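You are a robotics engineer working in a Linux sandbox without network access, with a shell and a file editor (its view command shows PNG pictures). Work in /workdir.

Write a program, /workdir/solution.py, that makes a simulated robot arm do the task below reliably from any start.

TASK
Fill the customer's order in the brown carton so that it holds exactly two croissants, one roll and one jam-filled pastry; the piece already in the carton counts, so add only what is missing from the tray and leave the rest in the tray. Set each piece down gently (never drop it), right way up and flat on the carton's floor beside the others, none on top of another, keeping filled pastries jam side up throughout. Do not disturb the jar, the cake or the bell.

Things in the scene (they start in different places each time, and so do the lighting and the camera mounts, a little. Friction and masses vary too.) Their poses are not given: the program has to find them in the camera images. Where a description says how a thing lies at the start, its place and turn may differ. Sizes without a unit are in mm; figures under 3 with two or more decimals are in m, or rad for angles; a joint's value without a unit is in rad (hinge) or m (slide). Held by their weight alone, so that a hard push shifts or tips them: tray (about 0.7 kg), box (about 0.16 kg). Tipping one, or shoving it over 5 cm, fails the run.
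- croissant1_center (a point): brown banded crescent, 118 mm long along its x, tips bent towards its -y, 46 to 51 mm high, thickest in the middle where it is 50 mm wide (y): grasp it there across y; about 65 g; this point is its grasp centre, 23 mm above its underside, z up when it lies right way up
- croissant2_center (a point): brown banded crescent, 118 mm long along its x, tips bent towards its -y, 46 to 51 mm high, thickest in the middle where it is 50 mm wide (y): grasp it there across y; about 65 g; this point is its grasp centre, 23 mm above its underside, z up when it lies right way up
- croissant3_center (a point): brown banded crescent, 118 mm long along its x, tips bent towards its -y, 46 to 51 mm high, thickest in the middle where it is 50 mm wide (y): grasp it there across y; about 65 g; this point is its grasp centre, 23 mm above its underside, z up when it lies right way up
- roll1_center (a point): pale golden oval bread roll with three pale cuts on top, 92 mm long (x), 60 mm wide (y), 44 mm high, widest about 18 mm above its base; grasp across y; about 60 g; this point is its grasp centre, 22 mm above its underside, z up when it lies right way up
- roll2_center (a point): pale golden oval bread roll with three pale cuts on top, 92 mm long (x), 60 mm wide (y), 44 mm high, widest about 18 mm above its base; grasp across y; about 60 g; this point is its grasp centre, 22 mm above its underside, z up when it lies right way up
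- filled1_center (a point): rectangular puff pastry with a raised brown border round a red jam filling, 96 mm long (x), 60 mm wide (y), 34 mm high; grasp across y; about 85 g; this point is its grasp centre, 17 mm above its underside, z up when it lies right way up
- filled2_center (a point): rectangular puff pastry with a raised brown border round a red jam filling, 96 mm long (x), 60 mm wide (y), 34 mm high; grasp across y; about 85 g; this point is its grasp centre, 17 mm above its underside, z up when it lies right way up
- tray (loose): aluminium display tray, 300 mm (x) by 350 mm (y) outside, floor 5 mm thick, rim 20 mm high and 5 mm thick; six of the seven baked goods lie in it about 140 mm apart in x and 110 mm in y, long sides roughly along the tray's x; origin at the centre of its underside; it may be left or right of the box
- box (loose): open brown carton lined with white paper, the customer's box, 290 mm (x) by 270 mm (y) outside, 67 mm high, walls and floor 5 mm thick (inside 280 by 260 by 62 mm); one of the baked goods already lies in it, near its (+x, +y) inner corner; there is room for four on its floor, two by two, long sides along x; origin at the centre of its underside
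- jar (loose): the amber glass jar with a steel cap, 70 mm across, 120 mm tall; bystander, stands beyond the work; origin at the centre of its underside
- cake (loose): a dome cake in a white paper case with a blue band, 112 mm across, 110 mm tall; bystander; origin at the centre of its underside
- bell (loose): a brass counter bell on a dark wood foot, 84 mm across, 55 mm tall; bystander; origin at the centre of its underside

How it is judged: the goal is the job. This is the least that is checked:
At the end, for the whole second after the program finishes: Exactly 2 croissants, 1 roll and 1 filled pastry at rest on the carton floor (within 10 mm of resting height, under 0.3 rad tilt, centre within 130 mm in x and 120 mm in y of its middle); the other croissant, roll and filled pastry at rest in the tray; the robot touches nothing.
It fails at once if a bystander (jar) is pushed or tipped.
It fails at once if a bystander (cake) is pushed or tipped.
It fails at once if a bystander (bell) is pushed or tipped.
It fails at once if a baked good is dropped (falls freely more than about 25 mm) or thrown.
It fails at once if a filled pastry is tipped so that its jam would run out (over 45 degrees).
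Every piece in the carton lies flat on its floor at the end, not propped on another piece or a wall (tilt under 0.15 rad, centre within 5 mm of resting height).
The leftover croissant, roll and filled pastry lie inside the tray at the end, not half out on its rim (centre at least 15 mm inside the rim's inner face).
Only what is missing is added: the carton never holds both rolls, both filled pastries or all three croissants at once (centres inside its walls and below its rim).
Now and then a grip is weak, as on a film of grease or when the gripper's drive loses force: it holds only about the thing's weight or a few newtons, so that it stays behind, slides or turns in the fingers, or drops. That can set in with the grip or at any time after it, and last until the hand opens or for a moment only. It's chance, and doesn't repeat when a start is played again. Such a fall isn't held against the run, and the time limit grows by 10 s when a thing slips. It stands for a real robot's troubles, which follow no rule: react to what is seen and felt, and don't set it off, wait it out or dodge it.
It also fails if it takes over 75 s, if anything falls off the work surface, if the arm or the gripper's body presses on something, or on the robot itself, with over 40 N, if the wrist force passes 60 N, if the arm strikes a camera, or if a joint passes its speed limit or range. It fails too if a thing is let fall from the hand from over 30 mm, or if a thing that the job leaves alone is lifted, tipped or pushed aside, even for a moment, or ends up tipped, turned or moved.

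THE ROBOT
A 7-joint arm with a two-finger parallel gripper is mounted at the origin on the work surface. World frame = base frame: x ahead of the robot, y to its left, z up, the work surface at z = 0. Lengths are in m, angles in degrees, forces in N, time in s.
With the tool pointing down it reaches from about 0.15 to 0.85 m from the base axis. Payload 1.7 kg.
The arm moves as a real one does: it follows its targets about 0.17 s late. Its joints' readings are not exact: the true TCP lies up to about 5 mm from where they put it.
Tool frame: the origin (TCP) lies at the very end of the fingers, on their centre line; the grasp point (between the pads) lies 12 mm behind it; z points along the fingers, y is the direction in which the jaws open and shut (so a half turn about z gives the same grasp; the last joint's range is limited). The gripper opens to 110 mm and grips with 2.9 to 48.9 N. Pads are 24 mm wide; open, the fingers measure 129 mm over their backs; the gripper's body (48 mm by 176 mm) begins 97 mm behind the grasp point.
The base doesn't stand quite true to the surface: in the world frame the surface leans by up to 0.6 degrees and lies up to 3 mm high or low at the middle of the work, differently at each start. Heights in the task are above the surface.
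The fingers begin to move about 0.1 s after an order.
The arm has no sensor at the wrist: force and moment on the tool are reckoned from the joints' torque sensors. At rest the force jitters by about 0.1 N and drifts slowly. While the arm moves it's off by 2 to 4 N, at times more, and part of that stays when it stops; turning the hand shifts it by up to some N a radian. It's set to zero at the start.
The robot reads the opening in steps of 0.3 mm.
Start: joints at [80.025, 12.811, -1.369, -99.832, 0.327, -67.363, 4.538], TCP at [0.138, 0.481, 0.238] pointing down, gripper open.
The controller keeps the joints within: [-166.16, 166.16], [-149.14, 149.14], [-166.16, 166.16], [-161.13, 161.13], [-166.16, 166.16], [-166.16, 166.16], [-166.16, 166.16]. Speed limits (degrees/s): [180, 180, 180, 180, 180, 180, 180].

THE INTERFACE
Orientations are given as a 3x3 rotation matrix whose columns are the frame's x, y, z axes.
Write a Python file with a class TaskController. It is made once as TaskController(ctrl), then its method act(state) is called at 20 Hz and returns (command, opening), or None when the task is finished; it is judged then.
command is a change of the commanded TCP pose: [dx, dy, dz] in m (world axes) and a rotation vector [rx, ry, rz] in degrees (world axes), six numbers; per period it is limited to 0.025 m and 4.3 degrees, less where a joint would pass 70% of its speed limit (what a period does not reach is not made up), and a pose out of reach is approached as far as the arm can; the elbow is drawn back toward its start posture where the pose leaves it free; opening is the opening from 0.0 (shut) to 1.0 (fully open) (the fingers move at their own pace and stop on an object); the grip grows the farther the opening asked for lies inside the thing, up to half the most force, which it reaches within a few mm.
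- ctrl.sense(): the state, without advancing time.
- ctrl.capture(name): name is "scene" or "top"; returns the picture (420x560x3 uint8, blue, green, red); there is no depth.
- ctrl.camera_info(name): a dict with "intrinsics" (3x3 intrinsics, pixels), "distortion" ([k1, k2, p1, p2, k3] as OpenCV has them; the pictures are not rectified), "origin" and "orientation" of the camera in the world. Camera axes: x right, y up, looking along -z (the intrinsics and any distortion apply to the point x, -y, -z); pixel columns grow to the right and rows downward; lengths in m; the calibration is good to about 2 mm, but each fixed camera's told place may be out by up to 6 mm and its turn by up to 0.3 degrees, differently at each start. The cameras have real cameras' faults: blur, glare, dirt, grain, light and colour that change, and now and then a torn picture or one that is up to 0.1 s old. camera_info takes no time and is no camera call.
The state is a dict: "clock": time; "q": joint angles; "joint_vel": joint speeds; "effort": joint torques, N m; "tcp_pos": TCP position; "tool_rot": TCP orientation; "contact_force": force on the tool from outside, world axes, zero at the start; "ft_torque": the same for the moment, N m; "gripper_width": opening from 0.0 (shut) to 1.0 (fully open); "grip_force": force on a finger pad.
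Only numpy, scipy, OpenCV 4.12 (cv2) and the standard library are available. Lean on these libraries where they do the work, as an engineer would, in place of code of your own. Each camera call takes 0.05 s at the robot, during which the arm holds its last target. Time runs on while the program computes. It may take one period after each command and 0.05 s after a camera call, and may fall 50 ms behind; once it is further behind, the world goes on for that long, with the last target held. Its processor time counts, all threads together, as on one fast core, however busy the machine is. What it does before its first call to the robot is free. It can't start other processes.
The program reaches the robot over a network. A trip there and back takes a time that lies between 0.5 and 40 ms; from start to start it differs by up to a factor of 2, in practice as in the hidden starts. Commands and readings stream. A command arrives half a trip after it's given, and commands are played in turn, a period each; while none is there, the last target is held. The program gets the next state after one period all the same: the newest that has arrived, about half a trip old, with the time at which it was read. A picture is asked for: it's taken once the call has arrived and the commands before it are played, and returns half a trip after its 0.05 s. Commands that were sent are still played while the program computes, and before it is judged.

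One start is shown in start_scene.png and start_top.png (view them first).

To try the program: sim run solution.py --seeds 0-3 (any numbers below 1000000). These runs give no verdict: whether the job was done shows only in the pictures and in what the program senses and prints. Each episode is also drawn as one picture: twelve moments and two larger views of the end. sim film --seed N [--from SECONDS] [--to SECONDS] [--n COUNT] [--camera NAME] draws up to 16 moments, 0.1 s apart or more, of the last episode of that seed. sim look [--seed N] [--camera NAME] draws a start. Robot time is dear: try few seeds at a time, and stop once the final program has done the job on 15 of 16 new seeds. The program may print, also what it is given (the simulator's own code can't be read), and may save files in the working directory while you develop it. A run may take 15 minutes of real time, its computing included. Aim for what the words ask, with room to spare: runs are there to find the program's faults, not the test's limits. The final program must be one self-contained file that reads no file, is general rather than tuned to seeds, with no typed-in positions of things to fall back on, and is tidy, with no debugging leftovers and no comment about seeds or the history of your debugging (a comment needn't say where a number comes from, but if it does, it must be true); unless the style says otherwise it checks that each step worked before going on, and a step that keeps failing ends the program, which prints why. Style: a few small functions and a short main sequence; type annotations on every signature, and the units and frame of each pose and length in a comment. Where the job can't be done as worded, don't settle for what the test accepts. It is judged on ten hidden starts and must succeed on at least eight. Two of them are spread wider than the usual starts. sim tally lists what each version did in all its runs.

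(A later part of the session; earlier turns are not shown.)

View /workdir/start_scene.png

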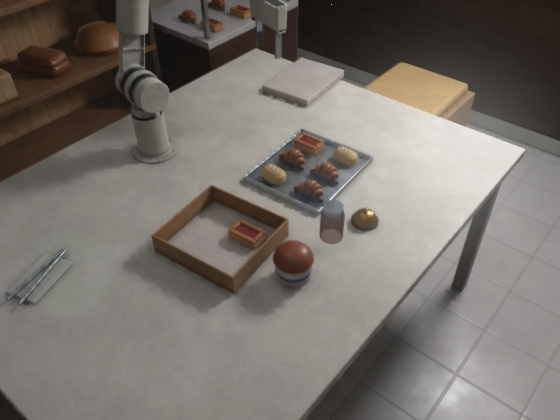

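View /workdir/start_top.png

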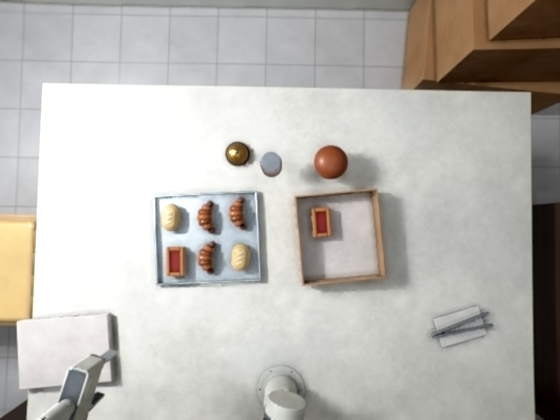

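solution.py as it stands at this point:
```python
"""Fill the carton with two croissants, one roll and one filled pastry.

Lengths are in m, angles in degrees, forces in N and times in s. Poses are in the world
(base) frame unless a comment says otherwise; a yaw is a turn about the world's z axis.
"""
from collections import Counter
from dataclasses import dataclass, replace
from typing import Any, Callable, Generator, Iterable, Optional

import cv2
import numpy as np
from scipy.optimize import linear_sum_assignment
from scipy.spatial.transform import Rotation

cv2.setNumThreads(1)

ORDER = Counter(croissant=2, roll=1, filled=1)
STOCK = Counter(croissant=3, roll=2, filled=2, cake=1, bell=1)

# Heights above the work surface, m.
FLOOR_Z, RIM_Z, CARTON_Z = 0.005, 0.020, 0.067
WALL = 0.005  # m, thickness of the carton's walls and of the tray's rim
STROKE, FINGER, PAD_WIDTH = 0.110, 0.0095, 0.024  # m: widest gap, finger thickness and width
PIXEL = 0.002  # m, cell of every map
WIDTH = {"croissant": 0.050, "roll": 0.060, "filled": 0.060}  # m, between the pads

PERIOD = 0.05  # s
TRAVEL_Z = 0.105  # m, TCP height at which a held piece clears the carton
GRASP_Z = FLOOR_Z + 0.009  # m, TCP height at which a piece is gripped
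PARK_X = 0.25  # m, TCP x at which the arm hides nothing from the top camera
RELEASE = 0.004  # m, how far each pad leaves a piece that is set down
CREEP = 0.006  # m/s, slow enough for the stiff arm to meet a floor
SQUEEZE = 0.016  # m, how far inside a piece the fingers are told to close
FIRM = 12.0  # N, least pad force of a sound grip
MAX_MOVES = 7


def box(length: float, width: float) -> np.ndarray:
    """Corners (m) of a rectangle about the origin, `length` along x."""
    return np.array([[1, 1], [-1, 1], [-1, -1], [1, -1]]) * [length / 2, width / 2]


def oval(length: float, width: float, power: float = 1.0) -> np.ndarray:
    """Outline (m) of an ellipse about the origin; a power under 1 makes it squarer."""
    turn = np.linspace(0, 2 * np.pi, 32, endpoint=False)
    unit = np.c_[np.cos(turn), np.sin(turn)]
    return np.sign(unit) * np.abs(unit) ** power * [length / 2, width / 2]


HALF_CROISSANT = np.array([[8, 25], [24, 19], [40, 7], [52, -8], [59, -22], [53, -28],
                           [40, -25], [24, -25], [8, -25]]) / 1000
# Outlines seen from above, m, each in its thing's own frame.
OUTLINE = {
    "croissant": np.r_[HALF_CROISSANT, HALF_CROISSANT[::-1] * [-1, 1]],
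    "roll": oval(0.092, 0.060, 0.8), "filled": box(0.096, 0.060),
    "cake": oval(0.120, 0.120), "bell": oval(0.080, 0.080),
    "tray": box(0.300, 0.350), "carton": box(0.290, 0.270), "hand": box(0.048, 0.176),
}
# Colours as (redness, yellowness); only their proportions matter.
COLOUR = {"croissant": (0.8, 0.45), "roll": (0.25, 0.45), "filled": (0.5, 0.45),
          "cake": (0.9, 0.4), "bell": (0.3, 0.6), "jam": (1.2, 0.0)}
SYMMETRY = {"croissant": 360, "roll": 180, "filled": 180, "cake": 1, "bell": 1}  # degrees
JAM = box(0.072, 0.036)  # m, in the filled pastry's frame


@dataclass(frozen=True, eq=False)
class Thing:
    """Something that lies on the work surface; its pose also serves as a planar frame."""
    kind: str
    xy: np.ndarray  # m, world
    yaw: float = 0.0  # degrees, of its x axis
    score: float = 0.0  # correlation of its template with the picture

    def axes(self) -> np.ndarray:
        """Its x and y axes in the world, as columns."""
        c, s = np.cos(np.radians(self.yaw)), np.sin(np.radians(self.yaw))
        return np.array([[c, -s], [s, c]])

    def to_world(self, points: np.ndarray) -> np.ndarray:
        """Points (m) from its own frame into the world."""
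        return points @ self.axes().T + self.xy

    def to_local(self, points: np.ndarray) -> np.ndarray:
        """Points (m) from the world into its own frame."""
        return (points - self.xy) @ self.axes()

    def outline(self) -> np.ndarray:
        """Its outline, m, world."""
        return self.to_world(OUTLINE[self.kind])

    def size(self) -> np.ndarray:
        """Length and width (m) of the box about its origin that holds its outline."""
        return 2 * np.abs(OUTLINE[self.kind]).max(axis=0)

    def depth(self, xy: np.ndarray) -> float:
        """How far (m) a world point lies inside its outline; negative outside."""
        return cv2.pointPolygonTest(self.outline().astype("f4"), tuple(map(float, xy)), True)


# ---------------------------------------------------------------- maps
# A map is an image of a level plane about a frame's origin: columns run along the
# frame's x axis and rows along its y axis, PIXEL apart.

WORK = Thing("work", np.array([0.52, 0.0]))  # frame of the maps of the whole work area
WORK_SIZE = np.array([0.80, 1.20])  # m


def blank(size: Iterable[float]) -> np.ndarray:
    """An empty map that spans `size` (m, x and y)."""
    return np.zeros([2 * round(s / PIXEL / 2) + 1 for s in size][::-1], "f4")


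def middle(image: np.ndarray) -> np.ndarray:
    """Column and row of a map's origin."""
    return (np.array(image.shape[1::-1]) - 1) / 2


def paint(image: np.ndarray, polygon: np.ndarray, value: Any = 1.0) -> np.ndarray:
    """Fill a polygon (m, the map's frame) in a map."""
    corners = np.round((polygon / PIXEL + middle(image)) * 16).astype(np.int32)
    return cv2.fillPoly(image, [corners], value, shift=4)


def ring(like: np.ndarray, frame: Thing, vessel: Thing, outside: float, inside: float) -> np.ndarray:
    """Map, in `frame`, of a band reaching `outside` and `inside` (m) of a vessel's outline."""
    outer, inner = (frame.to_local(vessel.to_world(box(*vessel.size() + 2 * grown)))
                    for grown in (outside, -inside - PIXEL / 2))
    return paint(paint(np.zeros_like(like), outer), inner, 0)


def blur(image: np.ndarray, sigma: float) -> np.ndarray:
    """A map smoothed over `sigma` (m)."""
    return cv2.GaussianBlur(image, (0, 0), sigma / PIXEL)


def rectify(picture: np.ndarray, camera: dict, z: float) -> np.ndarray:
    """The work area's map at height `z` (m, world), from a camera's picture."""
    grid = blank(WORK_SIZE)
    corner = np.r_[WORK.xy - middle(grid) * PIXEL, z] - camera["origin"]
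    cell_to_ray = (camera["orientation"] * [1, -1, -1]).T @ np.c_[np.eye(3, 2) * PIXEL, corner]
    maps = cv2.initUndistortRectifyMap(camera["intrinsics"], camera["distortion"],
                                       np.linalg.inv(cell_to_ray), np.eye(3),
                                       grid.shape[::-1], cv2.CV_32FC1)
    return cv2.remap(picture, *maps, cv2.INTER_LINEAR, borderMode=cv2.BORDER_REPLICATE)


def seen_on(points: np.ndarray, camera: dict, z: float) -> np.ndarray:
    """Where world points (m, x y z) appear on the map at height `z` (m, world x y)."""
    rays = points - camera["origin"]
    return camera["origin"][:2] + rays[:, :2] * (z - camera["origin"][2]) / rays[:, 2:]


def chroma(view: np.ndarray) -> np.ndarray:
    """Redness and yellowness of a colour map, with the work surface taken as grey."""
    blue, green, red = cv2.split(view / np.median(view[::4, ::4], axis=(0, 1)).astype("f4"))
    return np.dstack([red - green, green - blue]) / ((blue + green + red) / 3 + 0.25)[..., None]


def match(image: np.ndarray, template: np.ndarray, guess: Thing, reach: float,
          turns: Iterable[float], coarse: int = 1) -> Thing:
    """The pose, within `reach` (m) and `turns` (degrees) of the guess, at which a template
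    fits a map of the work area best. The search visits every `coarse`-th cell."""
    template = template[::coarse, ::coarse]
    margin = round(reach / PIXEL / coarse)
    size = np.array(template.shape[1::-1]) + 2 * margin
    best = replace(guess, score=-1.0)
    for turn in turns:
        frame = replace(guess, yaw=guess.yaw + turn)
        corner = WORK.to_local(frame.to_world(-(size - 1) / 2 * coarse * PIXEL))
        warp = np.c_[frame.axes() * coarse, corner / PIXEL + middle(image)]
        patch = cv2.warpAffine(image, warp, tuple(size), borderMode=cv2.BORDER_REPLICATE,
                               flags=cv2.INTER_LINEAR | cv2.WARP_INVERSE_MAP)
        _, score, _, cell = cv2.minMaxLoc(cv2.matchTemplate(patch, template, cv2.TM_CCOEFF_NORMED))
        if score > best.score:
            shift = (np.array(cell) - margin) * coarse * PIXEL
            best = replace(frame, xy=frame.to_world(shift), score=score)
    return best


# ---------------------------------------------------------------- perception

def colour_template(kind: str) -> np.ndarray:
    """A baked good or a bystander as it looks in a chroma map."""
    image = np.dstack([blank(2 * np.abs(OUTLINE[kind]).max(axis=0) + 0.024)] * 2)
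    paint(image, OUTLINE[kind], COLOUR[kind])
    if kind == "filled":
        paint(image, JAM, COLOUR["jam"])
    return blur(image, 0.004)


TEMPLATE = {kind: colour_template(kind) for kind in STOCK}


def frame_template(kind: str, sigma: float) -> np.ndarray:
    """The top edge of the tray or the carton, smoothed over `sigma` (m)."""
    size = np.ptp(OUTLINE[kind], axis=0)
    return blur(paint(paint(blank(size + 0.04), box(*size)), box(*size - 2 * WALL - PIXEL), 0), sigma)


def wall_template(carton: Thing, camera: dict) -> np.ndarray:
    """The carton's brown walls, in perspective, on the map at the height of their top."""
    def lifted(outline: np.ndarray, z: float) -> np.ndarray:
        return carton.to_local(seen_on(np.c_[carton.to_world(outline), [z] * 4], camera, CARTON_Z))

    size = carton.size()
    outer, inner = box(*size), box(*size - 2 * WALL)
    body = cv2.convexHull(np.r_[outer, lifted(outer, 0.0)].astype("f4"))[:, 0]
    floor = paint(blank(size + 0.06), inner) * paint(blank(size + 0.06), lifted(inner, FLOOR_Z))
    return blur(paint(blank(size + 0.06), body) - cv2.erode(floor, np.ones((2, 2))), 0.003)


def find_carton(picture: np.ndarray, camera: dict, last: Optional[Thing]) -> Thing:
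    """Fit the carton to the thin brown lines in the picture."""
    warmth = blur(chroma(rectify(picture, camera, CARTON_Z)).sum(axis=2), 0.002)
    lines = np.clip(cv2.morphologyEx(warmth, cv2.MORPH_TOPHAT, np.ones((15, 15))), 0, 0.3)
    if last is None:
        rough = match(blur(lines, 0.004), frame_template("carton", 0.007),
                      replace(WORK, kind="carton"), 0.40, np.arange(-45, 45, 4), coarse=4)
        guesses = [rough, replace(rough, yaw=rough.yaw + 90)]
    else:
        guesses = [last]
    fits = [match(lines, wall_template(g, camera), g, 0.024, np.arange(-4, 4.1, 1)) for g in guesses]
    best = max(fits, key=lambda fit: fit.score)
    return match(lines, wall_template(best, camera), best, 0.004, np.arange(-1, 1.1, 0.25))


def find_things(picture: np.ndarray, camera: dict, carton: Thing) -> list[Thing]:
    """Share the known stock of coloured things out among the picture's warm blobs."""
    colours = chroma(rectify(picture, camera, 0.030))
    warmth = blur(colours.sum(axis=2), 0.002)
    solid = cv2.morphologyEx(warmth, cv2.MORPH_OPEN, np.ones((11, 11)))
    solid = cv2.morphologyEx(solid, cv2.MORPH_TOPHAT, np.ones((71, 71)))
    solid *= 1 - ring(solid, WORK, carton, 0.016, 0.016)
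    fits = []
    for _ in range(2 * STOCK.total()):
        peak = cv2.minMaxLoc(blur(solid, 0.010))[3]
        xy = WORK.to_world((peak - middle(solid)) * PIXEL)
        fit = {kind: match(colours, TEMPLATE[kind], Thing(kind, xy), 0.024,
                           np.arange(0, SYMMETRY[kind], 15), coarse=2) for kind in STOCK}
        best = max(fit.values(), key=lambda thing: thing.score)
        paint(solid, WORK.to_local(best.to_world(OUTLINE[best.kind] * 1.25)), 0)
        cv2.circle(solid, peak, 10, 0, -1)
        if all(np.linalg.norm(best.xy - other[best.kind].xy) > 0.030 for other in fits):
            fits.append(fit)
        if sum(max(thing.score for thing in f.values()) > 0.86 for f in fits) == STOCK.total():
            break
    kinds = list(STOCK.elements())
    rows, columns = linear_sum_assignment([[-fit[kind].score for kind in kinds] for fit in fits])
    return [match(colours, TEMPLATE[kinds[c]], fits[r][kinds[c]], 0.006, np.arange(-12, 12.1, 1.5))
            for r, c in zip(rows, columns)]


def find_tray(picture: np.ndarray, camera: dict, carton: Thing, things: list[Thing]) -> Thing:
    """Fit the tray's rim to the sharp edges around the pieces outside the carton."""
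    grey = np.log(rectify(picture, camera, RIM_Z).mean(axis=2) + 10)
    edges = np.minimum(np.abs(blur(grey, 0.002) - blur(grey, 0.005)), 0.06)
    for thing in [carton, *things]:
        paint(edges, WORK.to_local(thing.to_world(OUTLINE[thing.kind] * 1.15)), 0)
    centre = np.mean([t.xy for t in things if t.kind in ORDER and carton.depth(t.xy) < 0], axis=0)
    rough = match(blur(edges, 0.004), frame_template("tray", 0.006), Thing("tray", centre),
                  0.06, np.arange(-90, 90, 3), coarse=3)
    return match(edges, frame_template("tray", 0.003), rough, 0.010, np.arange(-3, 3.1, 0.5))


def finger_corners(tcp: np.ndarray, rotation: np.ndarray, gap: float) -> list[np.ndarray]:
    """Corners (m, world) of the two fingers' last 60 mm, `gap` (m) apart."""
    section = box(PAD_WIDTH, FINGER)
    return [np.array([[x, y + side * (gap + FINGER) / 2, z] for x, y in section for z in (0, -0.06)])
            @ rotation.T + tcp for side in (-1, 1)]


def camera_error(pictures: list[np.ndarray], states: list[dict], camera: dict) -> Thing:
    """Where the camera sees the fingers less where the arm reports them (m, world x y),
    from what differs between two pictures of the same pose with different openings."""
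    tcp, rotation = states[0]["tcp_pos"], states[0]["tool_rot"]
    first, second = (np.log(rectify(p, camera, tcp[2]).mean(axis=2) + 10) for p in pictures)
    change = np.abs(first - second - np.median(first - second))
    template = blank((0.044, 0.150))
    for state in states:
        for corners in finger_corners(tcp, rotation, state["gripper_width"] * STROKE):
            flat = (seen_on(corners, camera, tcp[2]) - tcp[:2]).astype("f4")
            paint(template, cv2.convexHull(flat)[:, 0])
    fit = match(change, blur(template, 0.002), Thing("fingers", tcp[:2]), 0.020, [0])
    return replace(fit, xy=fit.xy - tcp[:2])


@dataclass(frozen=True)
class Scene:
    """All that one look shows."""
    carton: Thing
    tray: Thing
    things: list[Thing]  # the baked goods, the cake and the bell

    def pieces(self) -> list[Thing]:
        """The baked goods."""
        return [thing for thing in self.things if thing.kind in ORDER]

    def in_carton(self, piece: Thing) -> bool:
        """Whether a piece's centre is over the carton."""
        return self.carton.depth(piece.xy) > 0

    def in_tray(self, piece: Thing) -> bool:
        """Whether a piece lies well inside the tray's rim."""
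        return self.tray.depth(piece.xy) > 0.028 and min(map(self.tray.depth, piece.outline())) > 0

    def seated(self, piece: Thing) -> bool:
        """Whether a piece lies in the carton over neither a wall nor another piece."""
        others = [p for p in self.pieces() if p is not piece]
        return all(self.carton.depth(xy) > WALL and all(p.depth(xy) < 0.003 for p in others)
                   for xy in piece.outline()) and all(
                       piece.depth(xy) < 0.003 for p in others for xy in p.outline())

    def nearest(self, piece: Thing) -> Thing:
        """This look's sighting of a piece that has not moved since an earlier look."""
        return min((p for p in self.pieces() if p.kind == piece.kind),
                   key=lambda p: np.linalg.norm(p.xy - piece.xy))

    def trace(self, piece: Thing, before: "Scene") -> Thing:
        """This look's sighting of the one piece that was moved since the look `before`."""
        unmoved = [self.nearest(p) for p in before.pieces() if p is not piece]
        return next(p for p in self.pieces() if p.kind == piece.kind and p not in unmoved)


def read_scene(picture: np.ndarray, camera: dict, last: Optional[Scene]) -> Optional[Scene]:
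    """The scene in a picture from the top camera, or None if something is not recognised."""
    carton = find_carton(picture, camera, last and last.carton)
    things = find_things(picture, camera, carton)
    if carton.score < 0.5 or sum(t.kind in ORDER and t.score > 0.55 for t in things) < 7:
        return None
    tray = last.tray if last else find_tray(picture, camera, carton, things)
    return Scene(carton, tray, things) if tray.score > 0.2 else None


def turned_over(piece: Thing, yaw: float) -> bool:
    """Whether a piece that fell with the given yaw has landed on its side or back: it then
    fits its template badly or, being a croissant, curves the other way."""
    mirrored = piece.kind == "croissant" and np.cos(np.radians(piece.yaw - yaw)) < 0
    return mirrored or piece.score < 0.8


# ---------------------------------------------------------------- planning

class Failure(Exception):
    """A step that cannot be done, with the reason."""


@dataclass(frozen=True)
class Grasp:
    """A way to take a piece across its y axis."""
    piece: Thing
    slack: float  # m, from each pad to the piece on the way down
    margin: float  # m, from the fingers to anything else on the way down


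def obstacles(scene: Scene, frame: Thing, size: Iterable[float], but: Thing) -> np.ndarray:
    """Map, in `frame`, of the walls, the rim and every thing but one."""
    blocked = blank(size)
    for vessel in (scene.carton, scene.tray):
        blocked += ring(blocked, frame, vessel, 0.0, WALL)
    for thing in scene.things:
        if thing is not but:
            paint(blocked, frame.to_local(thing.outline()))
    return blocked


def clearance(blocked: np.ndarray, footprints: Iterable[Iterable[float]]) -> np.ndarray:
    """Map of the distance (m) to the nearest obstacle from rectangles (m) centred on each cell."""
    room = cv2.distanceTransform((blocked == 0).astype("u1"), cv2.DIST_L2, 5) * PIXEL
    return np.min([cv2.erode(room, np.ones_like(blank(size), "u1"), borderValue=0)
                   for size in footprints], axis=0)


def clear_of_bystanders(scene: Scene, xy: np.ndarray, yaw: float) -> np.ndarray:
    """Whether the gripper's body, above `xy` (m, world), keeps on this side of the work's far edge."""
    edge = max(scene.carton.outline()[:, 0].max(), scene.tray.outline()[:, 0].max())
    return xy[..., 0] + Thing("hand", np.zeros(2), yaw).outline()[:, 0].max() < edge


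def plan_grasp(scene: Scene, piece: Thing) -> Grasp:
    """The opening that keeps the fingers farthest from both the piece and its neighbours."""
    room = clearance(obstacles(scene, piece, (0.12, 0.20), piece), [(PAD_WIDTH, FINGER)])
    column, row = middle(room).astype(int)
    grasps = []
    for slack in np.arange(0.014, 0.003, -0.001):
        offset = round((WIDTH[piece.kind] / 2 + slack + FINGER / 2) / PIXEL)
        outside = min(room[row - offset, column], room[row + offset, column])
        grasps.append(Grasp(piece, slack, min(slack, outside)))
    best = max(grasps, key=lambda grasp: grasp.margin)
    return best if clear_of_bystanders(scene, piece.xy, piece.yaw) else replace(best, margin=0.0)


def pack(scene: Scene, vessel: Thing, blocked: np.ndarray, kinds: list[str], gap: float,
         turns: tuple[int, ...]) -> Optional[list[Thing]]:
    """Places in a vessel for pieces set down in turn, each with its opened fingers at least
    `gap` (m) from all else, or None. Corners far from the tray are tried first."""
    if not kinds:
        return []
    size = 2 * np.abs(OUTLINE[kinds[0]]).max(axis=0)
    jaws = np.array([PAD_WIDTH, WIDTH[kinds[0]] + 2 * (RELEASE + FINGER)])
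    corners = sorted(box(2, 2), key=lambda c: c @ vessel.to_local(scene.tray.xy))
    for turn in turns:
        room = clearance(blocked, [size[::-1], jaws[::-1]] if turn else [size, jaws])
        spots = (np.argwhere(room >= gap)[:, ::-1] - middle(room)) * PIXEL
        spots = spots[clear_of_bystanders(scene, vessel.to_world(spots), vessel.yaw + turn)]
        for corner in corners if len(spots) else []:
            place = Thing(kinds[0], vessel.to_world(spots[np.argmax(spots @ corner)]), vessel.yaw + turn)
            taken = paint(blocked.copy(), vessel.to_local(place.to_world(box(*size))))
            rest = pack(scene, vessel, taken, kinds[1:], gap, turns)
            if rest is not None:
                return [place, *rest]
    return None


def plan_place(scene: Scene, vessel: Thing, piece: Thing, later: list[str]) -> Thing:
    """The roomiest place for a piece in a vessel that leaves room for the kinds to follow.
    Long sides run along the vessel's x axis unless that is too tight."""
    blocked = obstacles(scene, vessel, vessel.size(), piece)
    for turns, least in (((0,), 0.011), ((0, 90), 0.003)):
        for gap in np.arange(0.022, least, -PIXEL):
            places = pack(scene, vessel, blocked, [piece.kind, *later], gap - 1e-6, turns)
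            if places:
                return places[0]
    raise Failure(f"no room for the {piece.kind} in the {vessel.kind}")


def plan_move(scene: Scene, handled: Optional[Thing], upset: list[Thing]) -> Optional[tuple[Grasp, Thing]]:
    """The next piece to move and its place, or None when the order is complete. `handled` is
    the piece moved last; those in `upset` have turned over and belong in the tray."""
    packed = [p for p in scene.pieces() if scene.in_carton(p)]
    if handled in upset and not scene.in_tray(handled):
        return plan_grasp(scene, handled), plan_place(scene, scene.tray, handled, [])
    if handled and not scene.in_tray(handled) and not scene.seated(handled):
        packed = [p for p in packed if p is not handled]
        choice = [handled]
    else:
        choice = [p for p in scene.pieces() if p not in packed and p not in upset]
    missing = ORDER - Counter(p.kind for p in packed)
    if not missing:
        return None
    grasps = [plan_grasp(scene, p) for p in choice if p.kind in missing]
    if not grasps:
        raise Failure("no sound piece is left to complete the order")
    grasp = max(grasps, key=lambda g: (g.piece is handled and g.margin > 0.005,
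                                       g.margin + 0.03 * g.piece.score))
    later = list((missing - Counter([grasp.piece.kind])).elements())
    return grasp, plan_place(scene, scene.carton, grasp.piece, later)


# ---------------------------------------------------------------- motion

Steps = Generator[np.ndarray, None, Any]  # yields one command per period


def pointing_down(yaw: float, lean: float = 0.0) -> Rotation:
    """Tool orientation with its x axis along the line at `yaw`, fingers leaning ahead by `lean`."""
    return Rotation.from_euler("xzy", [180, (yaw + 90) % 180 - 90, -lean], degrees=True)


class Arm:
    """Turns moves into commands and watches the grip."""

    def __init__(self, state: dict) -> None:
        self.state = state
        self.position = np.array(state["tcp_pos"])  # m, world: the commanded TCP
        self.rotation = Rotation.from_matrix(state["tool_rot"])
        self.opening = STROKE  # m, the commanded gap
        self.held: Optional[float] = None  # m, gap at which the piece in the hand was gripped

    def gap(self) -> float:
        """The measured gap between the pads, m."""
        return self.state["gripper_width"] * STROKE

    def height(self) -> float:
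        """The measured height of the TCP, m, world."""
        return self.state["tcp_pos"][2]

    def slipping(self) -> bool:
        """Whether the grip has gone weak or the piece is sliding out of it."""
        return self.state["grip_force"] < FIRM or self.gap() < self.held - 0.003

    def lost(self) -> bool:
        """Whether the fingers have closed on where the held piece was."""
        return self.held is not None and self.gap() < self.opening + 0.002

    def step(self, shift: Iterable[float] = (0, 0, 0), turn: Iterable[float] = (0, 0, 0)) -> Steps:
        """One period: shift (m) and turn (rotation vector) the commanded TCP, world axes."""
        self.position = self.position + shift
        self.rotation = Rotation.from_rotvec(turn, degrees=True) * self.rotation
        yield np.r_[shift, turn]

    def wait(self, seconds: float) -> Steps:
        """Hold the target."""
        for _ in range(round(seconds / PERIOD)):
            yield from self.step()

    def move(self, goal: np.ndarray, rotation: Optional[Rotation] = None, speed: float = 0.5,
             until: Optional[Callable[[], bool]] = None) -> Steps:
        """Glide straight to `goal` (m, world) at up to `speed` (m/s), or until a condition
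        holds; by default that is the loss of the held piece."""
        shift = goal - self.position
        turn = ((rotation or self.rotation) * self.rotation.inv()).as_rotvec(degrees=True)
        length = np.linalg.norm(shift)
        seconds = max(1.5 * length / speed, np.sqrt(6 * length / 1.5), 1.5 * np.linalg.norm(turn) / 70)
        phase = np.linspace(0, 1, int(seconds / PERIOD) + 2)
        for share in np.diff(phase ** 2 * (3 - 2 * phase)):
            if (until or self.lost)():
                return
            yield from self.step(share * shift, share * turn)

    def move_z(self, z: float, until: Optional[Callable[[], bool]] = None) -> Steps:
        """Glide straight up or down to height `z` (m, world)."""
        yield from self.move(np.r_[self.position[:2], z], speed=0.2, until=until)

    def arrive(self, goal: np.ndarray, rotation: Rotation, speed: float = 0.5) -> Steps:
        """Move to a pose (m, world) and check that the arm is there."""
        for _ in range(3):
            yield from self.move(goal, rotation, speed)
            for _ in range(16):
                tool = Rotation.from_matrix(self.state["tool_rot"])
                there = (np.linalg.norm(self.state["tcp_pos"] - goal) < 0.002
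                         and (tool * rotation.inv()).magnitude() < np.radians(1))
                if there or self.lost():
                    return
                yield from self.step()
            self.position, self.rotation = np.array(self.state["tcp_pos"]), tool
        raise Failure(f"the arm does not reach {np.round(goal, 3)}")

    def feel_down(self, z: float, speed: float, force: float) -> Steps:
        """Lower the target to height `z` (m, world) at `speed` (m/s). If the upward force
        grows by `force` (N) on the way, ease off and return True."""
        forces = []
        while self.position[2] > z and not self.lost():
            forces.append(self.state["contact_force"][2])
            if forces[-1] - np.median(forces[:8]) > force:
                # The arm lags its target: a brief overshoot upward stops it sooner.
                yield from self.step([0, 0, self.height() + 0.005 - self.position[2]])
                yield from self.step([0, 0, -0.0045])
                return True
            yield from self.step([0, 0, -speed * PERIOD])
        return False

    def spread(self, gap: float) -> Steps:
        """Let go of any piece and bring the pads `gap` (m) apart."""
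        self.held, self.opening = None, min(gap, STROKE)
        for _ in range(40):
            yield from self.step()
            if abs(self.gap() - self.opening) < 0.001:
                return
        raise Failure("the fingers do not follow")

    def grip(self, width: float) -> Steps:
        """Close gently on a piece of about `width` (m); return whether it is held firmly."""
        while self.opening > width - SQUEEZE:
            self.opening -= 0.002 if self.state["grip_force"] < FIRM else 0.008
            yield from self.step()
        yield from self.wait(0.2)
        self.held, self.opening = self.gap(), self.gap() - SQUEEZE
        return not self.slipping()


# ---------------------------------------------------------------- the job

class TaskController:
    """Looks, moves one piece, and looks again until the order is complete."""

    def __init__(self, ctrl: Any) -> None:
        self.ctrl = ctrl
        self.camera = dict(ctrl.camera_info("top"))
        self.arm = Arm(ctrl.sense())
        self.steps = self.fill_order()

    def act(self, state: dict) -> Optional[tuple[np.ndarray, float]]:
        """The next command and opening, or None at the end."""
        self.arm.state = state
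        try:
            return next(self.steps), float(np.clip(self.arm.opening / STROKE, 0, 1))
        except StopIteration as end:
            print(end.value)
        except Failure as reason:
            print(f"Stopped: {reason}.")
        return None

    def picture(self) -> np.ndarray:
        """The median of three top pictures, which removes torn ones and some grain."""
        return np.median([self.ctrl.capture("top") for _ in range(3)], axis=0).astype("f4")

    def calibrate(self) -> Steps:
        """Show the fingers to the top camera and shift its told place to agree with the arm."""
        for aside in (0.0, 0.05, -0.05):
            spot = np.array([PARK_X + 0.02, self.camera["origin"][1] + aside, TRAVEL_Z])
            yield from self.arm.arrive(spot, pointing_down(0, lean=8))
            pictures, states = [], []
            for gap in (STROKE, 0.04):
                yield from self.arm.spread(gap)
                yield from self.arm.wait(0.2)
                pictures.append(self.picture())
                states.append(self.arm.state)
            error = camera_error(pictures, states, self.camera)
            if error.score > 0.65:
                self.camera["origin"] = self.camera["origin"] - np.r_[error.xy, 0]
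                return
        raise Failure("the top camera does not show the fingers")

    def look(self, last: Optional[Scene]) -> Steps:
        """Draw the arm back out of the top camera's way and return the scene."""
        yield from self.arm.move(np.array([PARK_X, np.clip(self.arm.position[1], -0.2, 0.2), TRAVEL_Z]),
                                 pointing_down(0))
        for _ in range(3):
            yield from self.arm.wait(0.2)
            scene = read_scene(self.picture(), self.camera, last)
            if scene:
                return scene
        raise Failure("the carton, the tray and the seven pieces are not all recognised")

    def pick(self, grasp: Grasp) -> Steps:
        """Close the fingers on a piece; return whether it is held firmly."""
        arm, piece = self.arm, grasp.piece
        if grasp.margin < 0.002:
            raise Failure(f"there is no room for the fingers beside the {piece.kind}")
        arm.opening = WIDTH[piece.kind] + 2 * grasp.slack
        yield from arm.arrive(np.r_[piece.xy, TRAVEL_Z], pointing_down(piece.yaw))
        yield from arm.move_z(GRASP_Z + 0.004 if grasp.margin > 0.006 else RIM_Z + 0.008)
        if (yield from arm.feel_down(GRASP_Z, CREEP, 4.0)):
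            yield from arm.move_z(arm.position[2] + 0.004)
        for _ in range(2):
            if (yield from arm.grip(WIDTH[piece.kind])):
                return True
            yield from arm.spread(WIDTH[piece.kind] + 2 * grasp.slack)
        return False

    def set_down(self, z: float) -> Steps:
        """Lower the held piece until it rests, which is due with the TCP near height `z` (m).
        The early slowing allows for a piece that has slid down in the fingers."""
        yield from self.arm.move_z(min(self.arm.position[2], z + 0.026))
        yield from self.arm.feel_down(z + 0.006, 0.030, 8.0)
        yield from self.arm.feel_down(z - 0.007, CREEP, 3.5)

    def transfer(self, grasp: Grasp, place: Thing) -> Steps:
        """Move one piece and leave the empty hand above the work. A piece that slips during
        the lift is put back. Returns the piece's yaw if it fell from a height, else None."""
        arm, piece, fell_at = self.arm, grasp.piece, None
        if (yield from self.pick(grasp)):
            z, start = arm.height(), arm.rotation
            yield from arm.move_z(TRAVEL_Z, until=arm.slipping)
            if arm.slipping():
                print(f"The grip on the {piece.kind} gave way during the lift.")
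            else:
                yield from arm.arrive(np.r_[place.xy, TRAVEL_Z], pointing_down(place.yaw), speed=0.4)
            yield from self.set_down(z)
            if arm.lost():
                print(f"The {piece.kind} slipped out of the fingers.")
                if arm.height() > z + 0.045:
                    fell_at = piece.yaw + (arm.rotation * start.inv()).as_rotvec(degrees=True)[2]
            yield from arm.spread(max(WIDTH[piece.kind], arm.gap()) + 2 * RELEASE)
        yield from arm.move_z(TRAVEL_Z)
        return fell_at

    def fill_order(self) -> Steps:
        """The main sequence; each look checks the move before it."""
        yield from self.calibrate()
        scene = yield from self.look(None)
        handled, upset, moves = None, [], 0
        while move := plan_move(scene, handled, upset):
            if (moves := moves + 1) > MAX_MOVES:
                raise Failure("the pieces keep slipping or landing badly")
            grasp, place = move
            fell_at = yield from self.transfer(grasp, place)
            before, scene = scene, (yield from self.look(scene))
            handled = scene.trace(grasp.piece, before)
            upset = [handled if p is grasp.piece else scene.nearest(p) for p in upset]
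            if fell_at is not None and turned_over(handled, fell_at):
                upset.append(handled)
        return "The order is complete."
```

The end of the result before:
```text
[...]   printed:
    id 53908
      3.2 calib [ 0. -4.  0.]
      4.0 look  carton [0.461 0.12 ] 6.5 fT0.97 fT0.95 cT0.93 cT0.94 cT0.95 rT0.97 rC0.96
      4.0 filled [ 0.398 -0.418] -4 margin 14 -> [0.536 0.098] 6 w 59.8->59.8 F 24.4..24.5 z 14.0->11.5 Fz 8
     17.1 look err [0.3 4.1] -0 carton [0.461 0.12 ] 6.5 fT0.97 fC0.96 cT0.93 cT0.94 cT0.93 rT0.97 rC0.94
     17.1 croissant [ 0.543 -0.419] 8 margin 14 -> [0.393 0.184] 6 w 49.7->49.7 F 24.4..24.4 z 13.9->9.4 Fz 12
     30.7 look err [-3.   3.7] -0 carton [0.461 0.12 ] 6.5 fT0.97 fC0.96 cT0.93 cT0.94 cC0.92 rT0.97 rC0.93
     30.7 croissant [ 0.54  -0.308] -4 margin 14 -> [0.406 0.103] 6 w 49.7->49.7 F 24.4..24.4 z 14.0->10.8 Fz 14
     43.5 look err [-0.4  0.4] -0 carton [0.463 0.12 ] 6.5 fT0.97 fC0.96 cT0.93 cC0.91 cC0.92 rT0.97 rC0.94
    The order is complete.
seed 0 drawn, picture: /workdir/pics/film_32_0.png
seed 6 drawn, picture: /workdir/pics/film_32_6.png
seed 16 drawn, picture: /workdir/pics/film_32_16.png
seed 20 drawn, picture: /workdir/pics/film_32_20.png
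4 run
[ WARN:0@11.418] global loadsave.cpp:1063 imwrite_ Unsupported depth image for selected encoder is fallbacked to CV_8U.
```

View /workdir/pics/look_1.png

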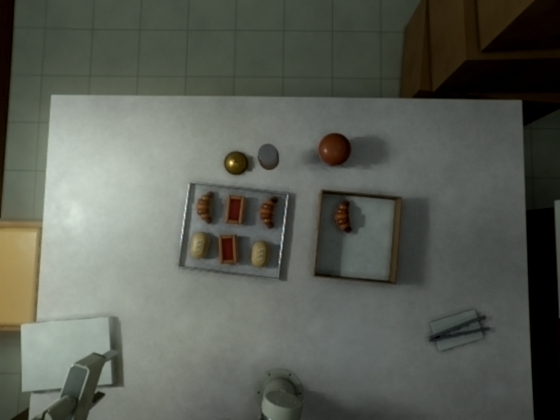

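```bash
cd /workdir; cat > tg.py <<'E'
import numpy as np,solution as V,time
from collections import Counter
rng=np.random.default_rng(0)
ca=V.Thing('carton',np.array([.5,.22]),3.);tr=V.Thing('tray',np.array([.5,-.2]),0.)
G=[];op=V.pack;last=[None]
def pk(sc,v,b,k,g,t):
    r=op(sc,v,b,k,g,t)
    if r and len(k)==3:last[0]=(g,t)
    return r
V.pack=pk;tm=0
while len(G)<200:
    k=rng.choice(list(V.ORDER));p=V.Thing(k,ca.to_world(rng.uniform(-.1,.1,2)),rng.uniform(0,360))
    if min(map(ca.depth,p.outline()))<.012:continue
    m=list((V.ORDER-Counter([k])).elements());last[0]=(0,0);t=time.process_time()
    try:V.plan_place(V.Scene(ca,tr,[p]),ca,V.Thing(m[0],tr.xy),m[1:])
    except V.Failure: print('fail',k,ca.to_local(p.xy),p.yaw)
    tm=max(tm,time.process_time()-t);G.append(round(last[0][0]*1e3))
print(sorted(Counter(G).items()),tm)
E
python3 tg.py; mkdir -p lk; time (for s in $(seq 100 179); do f=$(sim look --seed $s --camera top | awk '{print $2}'); mv $f lk/$s.png; done); ls lk | wc -l
```

```text
[(10, 12), (12, 31), (14, 28), (16, 49), (18, 23), (20, 13), (22, 44)] 0.32732267599999965
80

real	2m3.579s
user	0m2.088s
sys	0m0.570s
```

```bash
cd /workdir; cat > tl.py <<'E'
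import pickle,glob,time,cv2,numpy as np,solution as V
from collections import Counter
from dataclasses import replace
c=dict(pickle.load(open('data/g00.pkl','rb'))['top_info']);c['origin']=np.array([.53,0,1.325])
from scipy.spatial.transform import Rotation as R
c['orientation']=R.from_matrix(np.mean([pickle.load(open(f,'rb'))['top_info']['orientation'] for f in glob.glob('data/*')],0)).as_matrix()
out=[]
for f in sorted(glob.glob('lk/*.png')):
    p=cv2.imread(f).astype('f4');t=time.process_time();sc=V.read_scene(p,c,None);t=time.process_time()-t
    if sc is None: print(f,'NONE');out.append((0,f,p,None));continue
    P=sc.pieces();n=(sum(map(sc.in_carton,P)),sum(map(sc.in_tray,P)));m=[];s2=sc
    try:
      while mv:=V.plan_move(s2,None,[]):
        g,q=mv;m.append(round(g.margin*1e3));s2=replace(s2,things=[x for x in s2.things if x is not g.piece]+[replace(q,score=1)])
    except V.Failure as e: m.append(str(e))
    lo=min(x.score for x in P);out.append((lo if n==(1,6) else 0,f,p,sc))
    if n!=(1,6) or lo<.88 or sc.carton.score<.75 or sc.tray.score<.38 or min(m)<8 or t>.9 or abs(sc.tray.yaw)>12 or abs(sc.carton.yaw)>12: print(f,n,round(lo,2),'carton',sc.carton.xy.round(2),sc.carton.yaw,round(sc.carton.score,2),'tray',sc.tray.xy.round(2),sc.tray.yaw,round(sc.tray.score,2),m,round(t,2))
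S=[o[3] for o in out if o[3]]
for k in('carton','tray'):a=np.array([getattr(s,k).xy for s in S]);print(k,a.min(0),a.max(0))
T=[]
for _,f,p,sc in sorted(out,key=lambda o:o[0])[:12]:
    o=V.rectify(p,c,.03);o=(o/np.median(o,(0,1))*170).clip(0,255).astype('u1');m=V.middle(o)
    for t in (sc.things+[sc.carton,sc.tray] if sc else []):
        z={'carton':.067,'tray':.02}.get(t.kind,.03);q=t.outline();q=V.seen_on(np.c_[q,[z]*len(q)],c,.03)
        cv2.polylines(o,[((V.WORK.to_local(q)/.002+m)*16).astype('i4')],True,(0,255,0),1,cv2.LINE_AA,4)
    o=o.transpose(1,0,2)[::-1,::-1].copy();cv2.putText(o,f,(5,390),0,.6,(0,0,255));T.append(o)
cv2.imwrite('v0.png',np.vstack([np.hstack(T[i:i+3]) for i in range(0,12,3)]))
E
python3 tl.py
```

View /workdir/v0.png

```text
lk/101.png (1, 6) 0.94 carton [0.56 0.19] -2.0 0.88 tray [ 0.53 -0.21] 0.5 0.47 [14, 14, 6] 0.44
lk/102.png (1, 6) 0.81 carton [ 0.49 -0.11] 2.75 0.9 tray [0.46 0.29] -0.5 0.43 [14, 14, 13] 0.66
lk/105.png (1, 6) 0.79 carton [ 0.47 -0.14] 0.0 0.95 tray [0.48 0.31] 0.0 0.44 [14, 14, 12] 0.68
lk/111.png (1, 6) 0.85 carton [ 0.59 -0.2 ] 7.75 0.81 tray [0.56 0.22] 3.5 0.47 [14, 14, 14] 0.69
lk/112.png (1, 6) 0.88 carton [ 0.52 -0.14] -3.5 0.78 tray [0.53 0.29] -7.0 0.5 [14, 11, 8] 0.45
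lk/114.png (1, 6) 0.81 carton [0.52 0.21] -0.5 0.72 tray [ 0.51 -0.19] 1.0 0.44 [14, 14, 10] 0.68
lk/117.png (1, 6) 0.9 carton [ 0.48 -0.24] -0.75 0.75 tray [0.49 0.16] -0.5 0.48 [14, 14, 14] 0.45
lk/122.png (1, 6) 0.9 carton [ 0.61 -0.32] -4.25 0.83 tray [0.6  0.07] -3.5 0.35 [14, 14, 14] 0.47
lk/123.png (1, 6) 0.85 carton [0.51 0.08] -2.75 0.84 tray [ 0.48 -0.3 ] -4.0 0.41 [14, 14, 14] 0.71
lk/129.png (1, 6) 0.81 carton [0.52 0.27] 0.0 0.64 tray [ 0.56 -0.12] 7.0 0.45 [14, 14, 14] 0.67
lk/134.png (1, 6) 0.86 carton [0.58 0.21] 3.0 0.9 tray [ 0.55 -0.2 ] 5.0 0.48 [14, 14, 14] 0.46
lk/136.png (1, 6) 0.82 carton [ 0.52 -0.1 ] -3.25 0.86 tray [0.49 0.3 ] -1.0 0.45 [14, 14, 11] 0.64
lk/139.png (1, 6) 0.92 carton [ 0.52 -0.26] -5.0 0.73 tray [0.51 0.17] -7.0 0.53 [14, 14, 13] 0.45
lk/140.png (1, 6) 0.83 carton [ 0.58 -0.24] -3.5 0.82 tray [0.58 0.11] -3.5 0.51 [14, 14, 12] 0.66
lk/148.png (0, 6) 0.9 carton [0.55 0.26] -2.0 0.83 tray [ 0.55 -0.14] 4.0 0.48 [14, 14, 12, 12] 0.66
lk/150.png (1, 6) 0.87 carton [ 0.42 -0.27] -6.25 0.89 tray [0.5  0.31] -3.0 0.43 [14, 14, 14] 0.49
lk/152.png (1, 6) 0.82 carton [0.56 0.28] 0.0 0.89 tray [ 0.58 -0.11] 4.5 0.47 [14, 14, 14] 0.51
lk/153.png (1, 6) 0.88 carton [ 0.56 -0.25] 0.5 0.85 tray [0.58 0.14] 4.5 0.49 [14, 14, 14] 0.5
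lk/157.png (1, 6) 0.92 carton [0.48 0.34] 3.0 0.7 tray [ 0.49 -0.09] -4.0 0.53 [14, 14, 14] 0.48
lk/160.png (1, 6) 0.86 carton [0.52 0.33] -8.0 0.86 tray [ 0.52 -0.09] 0.0 0.54 [14, 14, 13] 0.72
lk/162.png (1, 6) 0.92 carton [0.43 0.2 ] -5.25 0.71 tray [ 0.57 -0.21] 2.5 0.47 [14, 14, 14] 0.49
lk/163.png (1, 6) 0.82 carton [ 0.45 -0.11] -4.0 0.9 tray [0.47 0.28] 6.5 0.34 [14, 14, 12] 0.73
lk/169.png (1, 6) 0.87 carton [ 0.41 -0.1 ] 3.0 0.8 tray [0.42 0.33] 2.5 0.41 [14, 14, 14] 0.49
lk/172.png (1, 6) 0.74 carton [0.51 0.3 ] 2.25 0.9 tray [ 0.54 -0.14] -1.5 0.47 [14, 14, 13] 0.73
lk/174.png (1, 6) 0.86 carton [0.54 0.29] 7.0 0.9 tray [ 0.52 -0.15] 0.5 0.47 [14, 14, 13] 0.72
carton [ 0.40641394 -0.35563057] [0.62799649 0.33617605]
tray [ 0.41562434 -0.34207775] [0.60345886 0.33461238]
```

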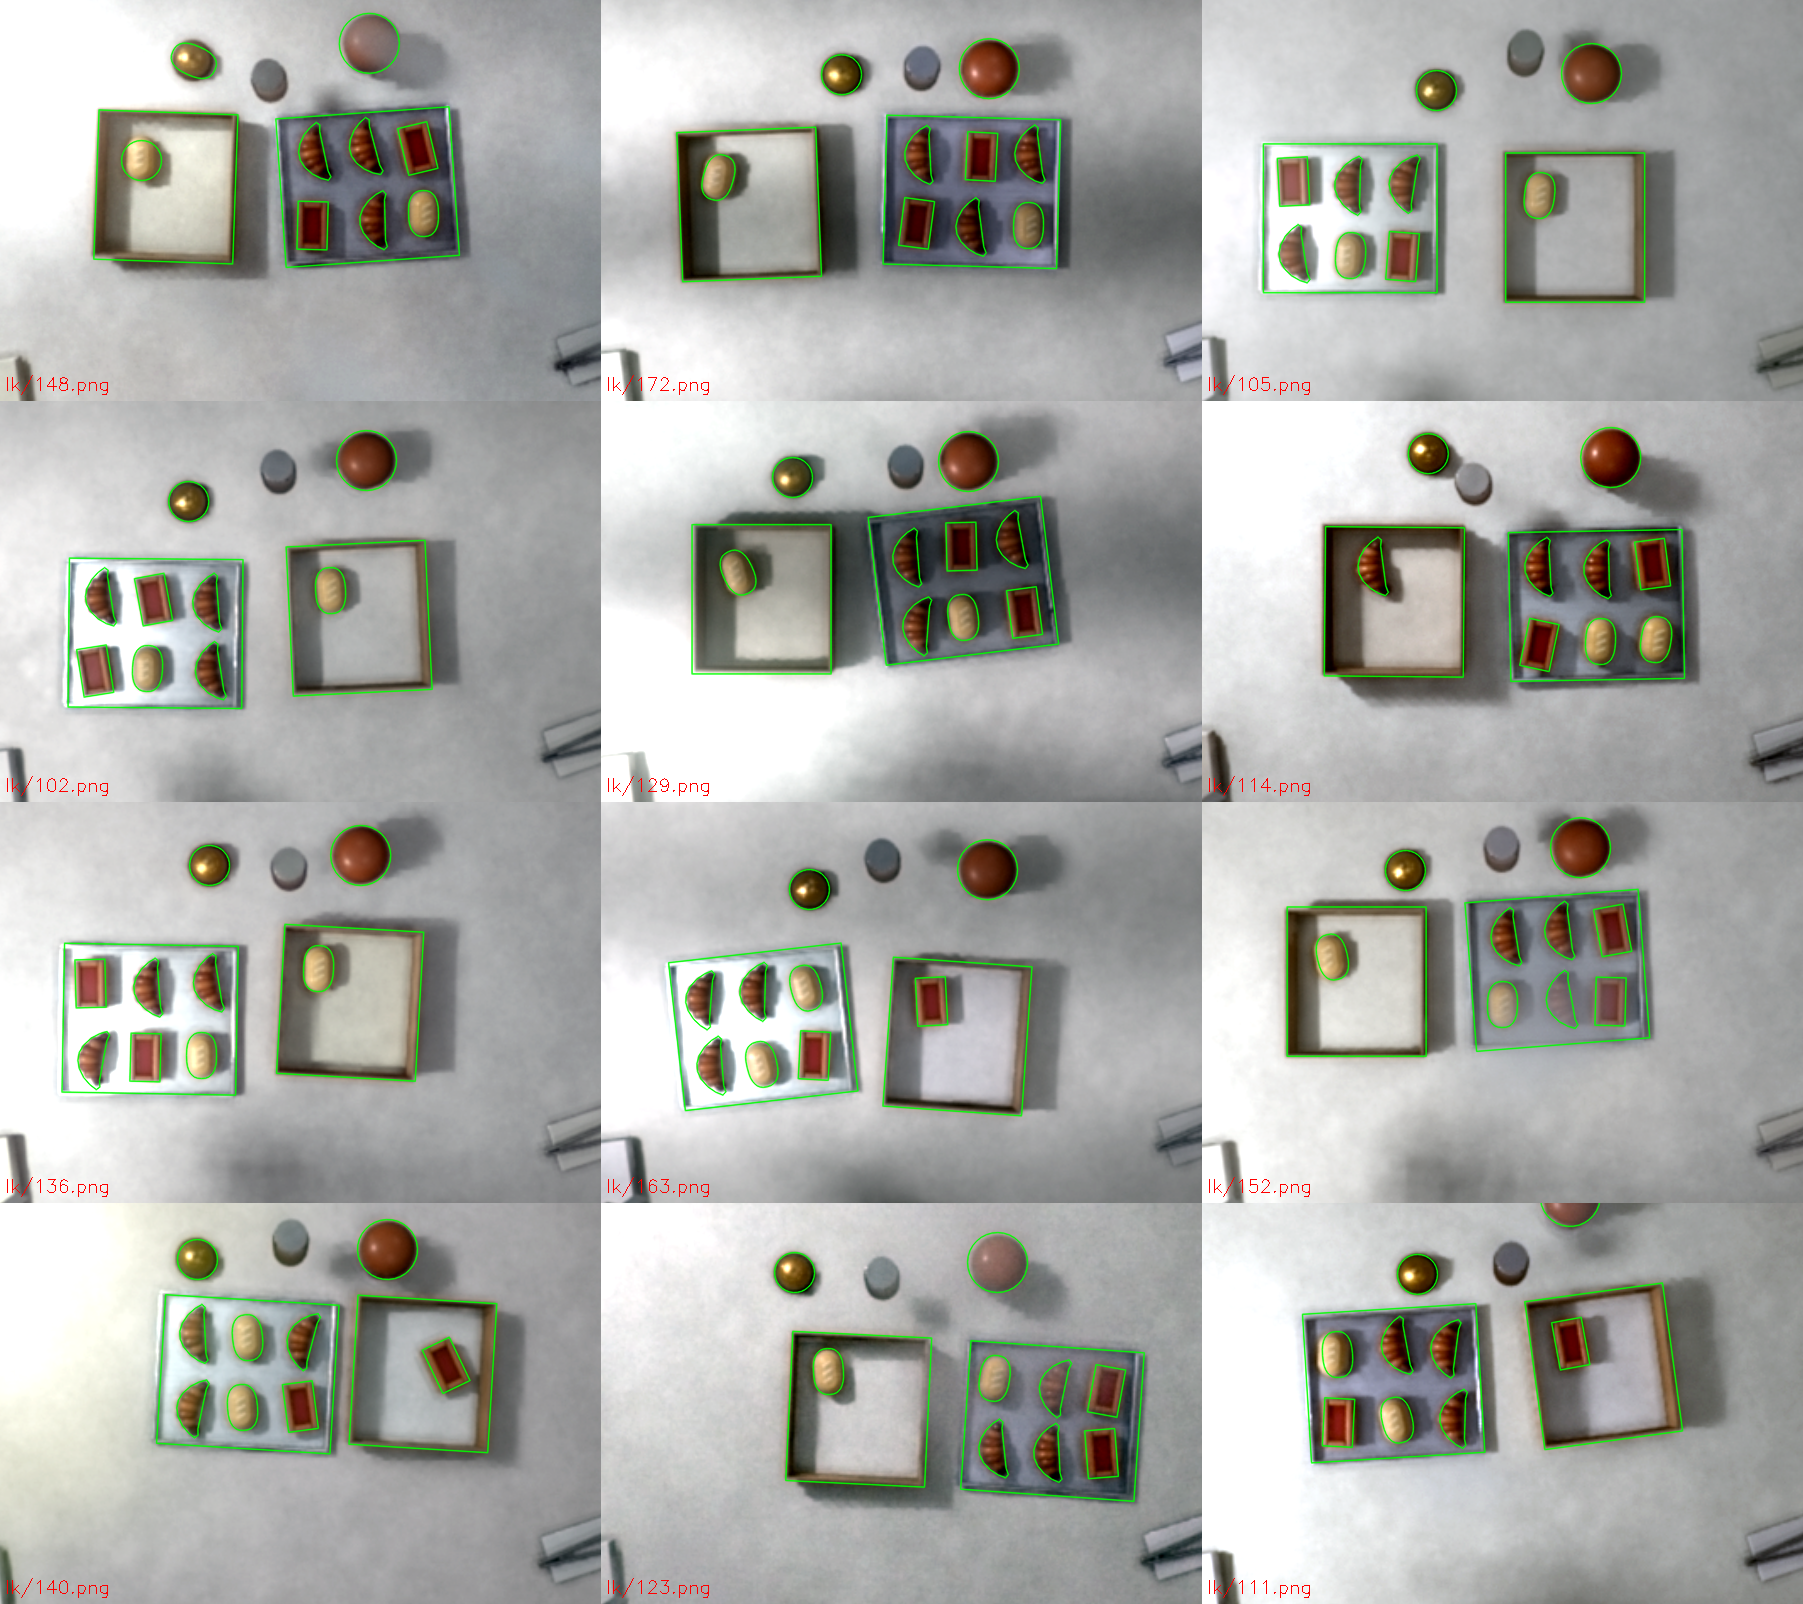

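```bash
cd /workdir; python3 - <<'E'
s=open('solution.py').read()
def sub(a,b,new):
    global s
    i=s.index(a);j=s.index(b,i) if b else len(s);s=s[:i]+new+s[j:]
def rep(a,b):
    global s
    assert s.count(a)==1,a
    s=s.replace(a,b)
sub('def find_things','@dataclass(frozen=True)\nclass Scene','''def find_blobs(colours: np.ndarray, carton: Thing) -> list[list[Thing]]:
    """For each solid warm blob in a chroma map, the fit of every kind of thing, best first."""
    solid = cv2.morphologyEx(blur(colours.sum(axis=2), 0.002), cv2.MORPH_OPEN, np.ones((11, 11)))
    solid = cv2.morphologyEx(solid, cv2.MORPH_TOPHAT, np.ones((71, 71)))
    solid *= 1 - ring(solid, WORK, carton, 0.016, 0.016)
    blobs = []
    for _ in range(2 * STOCK.total()):
        peak = cv2.minMaxLoc(blur(solid, 0.010))[3]
        xy = WORK.to_world((peak - middle(solid)) * PIXEL)
        fits = sorted((match(colours, TEMPLATE[kind], Thing(kind, xy), 0.024,
                             np.arange(0, SYMMETRY[kind], 15), coarse=2) for kind in STOCK),
                      key=lambda fit: -fit.score)
        paint(solid, WORK.to_local(fits[0].outline(1.25)), 0)
        cv2.circle(solid, peak, 10, 0, -1)
        if all(np.linalg.norm(fits[0].xy - other[0].xy) > 0.030 for other in blobs):
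            blobs.append(fits)
        if sum(blob[0].score > 0.86 for blob in blobs) == STOCK.total():
            break
    return blobs


def find_tray(picture: np.ndarray, camera: dict, carton: Thing, things: list[Thing]) -> Thing:
    """Fit the tray's rim to the sharp edges around the things outside the carton."""
    grey = np.log(rectify(picture, camera, RIM_Z).mean(axis=2) + 10)
    edges = np.minimum(np.abs(blur(grey, 0.002) - blur(grey, 0.005)), 0.06)
    for thing in [carton, *things]:
        paint(edges, WORK.to_local(thing.outline(1.15)), 0)
    centre = np.median([t.xy for t in things if carton.depth(t.xy) < 0], axis=0)
    rough = match(blur(edges, 0.004), frame_template("tray", 0.006), Thing("tray", centre),
                  0.15, np.arange(-90, 90, 3), coarse=3)
    return match(edges, frame_template("tray", 0.003), rough, 0.010, np.arange(-3, 3.1, 0.5))


def name_blobs(colours: np.ndarray, blobs: list[list[Thing]], vessels: list[Thing]) -> list[Thing]:
    """Share the known stock out among the blobs, expecting baked goods inside the vessels and
    bystanders outside, and refine each pose."""
    def merit(fit: Thing) -> float:
        inside = any(vessel.depth(fit.xy) > 0 for vessel in vessels)
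        return fit.score - 0.15 * (inside != (fit.kind in ORDER))

    table = [[fit for kind in STOCK.elements() for fit in blob if fit.kind == kind] for blob in blobs]
    rows, columns = linear_sum_assignment([[merit(fit) for fit in row] for row in table], maximize=True)
    chosen = [table[row][column] for row, column in zip(rows, columns)]
    things = [match(colours, TEMPLATE[t.kind], t, 0.006, np.arange(-12, 12.1, 1.5)) for t in chosen]
    return [thing for thing in things if thing.score > 0.6]


''')
sub('def read_scene','def turned_over','''def read_scene(picture: np.ndarray, camera: dict, last: Optional[Scene]) -> Optional[Scene]:
    """The scene in a picture from the top camera, or None unless all of it is recognised.
    In the first look, one piece must lie in the carton and the others in the tray."""
    carton = find_carton(picture, camera, last and last.carton)
    colours = chroma(rectify(picture, camera, PIECE_Z))
    blobs = find_blobs(colours, carton)
    clear = [blob[0] for blob in blobs if blob[0].score > 0.75]
    if carton.score < 0.4 or len(clear) < 6:
        return None
    tray = last.tray if last else find_tray(picture, camera, carton, clear)
    scene = Scene(carton, tray, name_blobs(colours, blobs, [carton, tray]))
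    pieces = scene.pieces()
    as_told = sum(map(scene.in_carton, pieces)) == 1 and sum(tray.depth(p.xy) > 0 for p in pieces) == 6
    return scene if len(pieces) == 7 and (last or as_told) else None


''')
rep('''    def outline(self) -> np.ndarray:
        """Its outline, m, world."""
        return self.to_world(OUTLINE[self.kind])''','''    def outline(self, scale: float = 1.0) -> np.ndarray:
        """Its outline, m, world."""
        return self.to_world(OUTLINE[self.kind] * scale)''')
rep('FLOOR_Z, RIM_Z, CARTON_Z = 0.005, 0.020, 0.067','FLOOR_Z, RIM_Z, PIECE_Z, CARTON_Z = 0.005, 0.020, 0.030, 0.067')
rep('np.array([0.52, 0.0])','np.array([0.56, 0.0])');rep('[0.80, 1.20]','[0.88, 1.24]')
open('solution.py','w').write(s)
E
python3 tl.py | grep -v "(1, 6) 0.[89]"; cat > tc.py <<'E'
exec(open('tl.py').read().split('out=[]')[0])
A=[];B=[];F=[];T=[]
nojam=V.blur(V.paint(np.zeros_like(V.TEMPLATE['filled']),V.OUTLINE['filled'],V.COLOUR['filled']),.004)
for f in sorted(glob.glob('lk/*.png'))[:50]:
    p=cv2.imread(f).astype('f4');sc=V.read_scene(p,c,None);v=V.rectify(p,c,.049);g=np.log(v[...,0]+10)
    def prof(t,dy=0):
        q=V.WORK.to_local(t.to_world(np.c_[np.arange(-.03,.0301,.002),np.zeros(31)+dy]))/.002+V.middle(g)
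        return cv2.remap(V.blur(g,.0015),q[None].astype('f4'),None,1)[0]
    def det(t,dy=0):
        y=prof(t,dy);x=np.linspace(-1,1,31);return np.std(y-np.polyval(np.polyfit(x,y,4),x))
    for t in sc.pieces():
        if t.kind=='roll':A.append(det(t));B.append(det(t,.021));B.append(det(t,-.021))
        if t.kind=='filled':F.append(t.score-V.match(V.chroma(V.rectify(p,c,.03)),nojam,t,.002,[0]).score)
for a in(A,B,F):print(np.percentile(a,[0,5,25,50,75,95,100]).round(3))
E
python3 tc.py
```

```text
lk/105.png (1, 6) 0.79 carton [ 0.47 -0.14] 0.0 0.95 tray [0.48 0.31] 0.5 0.43 [14, 14, 12] 0.77
lk/172.png (1, 6) 0.73 carton [0.51 0.3 ] 2.25 0.9 tray [ 0.54 -0.14] -1.5 0.47 [14, 14, 13] 0.81
carton [ 0.40629383 -0.35413338] [0.62798151 0.33607987]
tray [ 0.41580066 -0.34324119] [0.60297297 0.33541381]
[0.026 0.034 0.038 0.045 0.051 0.063 0.085]
[0.004 0.005 0.009 0.012 0.016 0.028 0.043]
[0.088 0.144 0.186 0.22  0.247 0.296 0.339]
```

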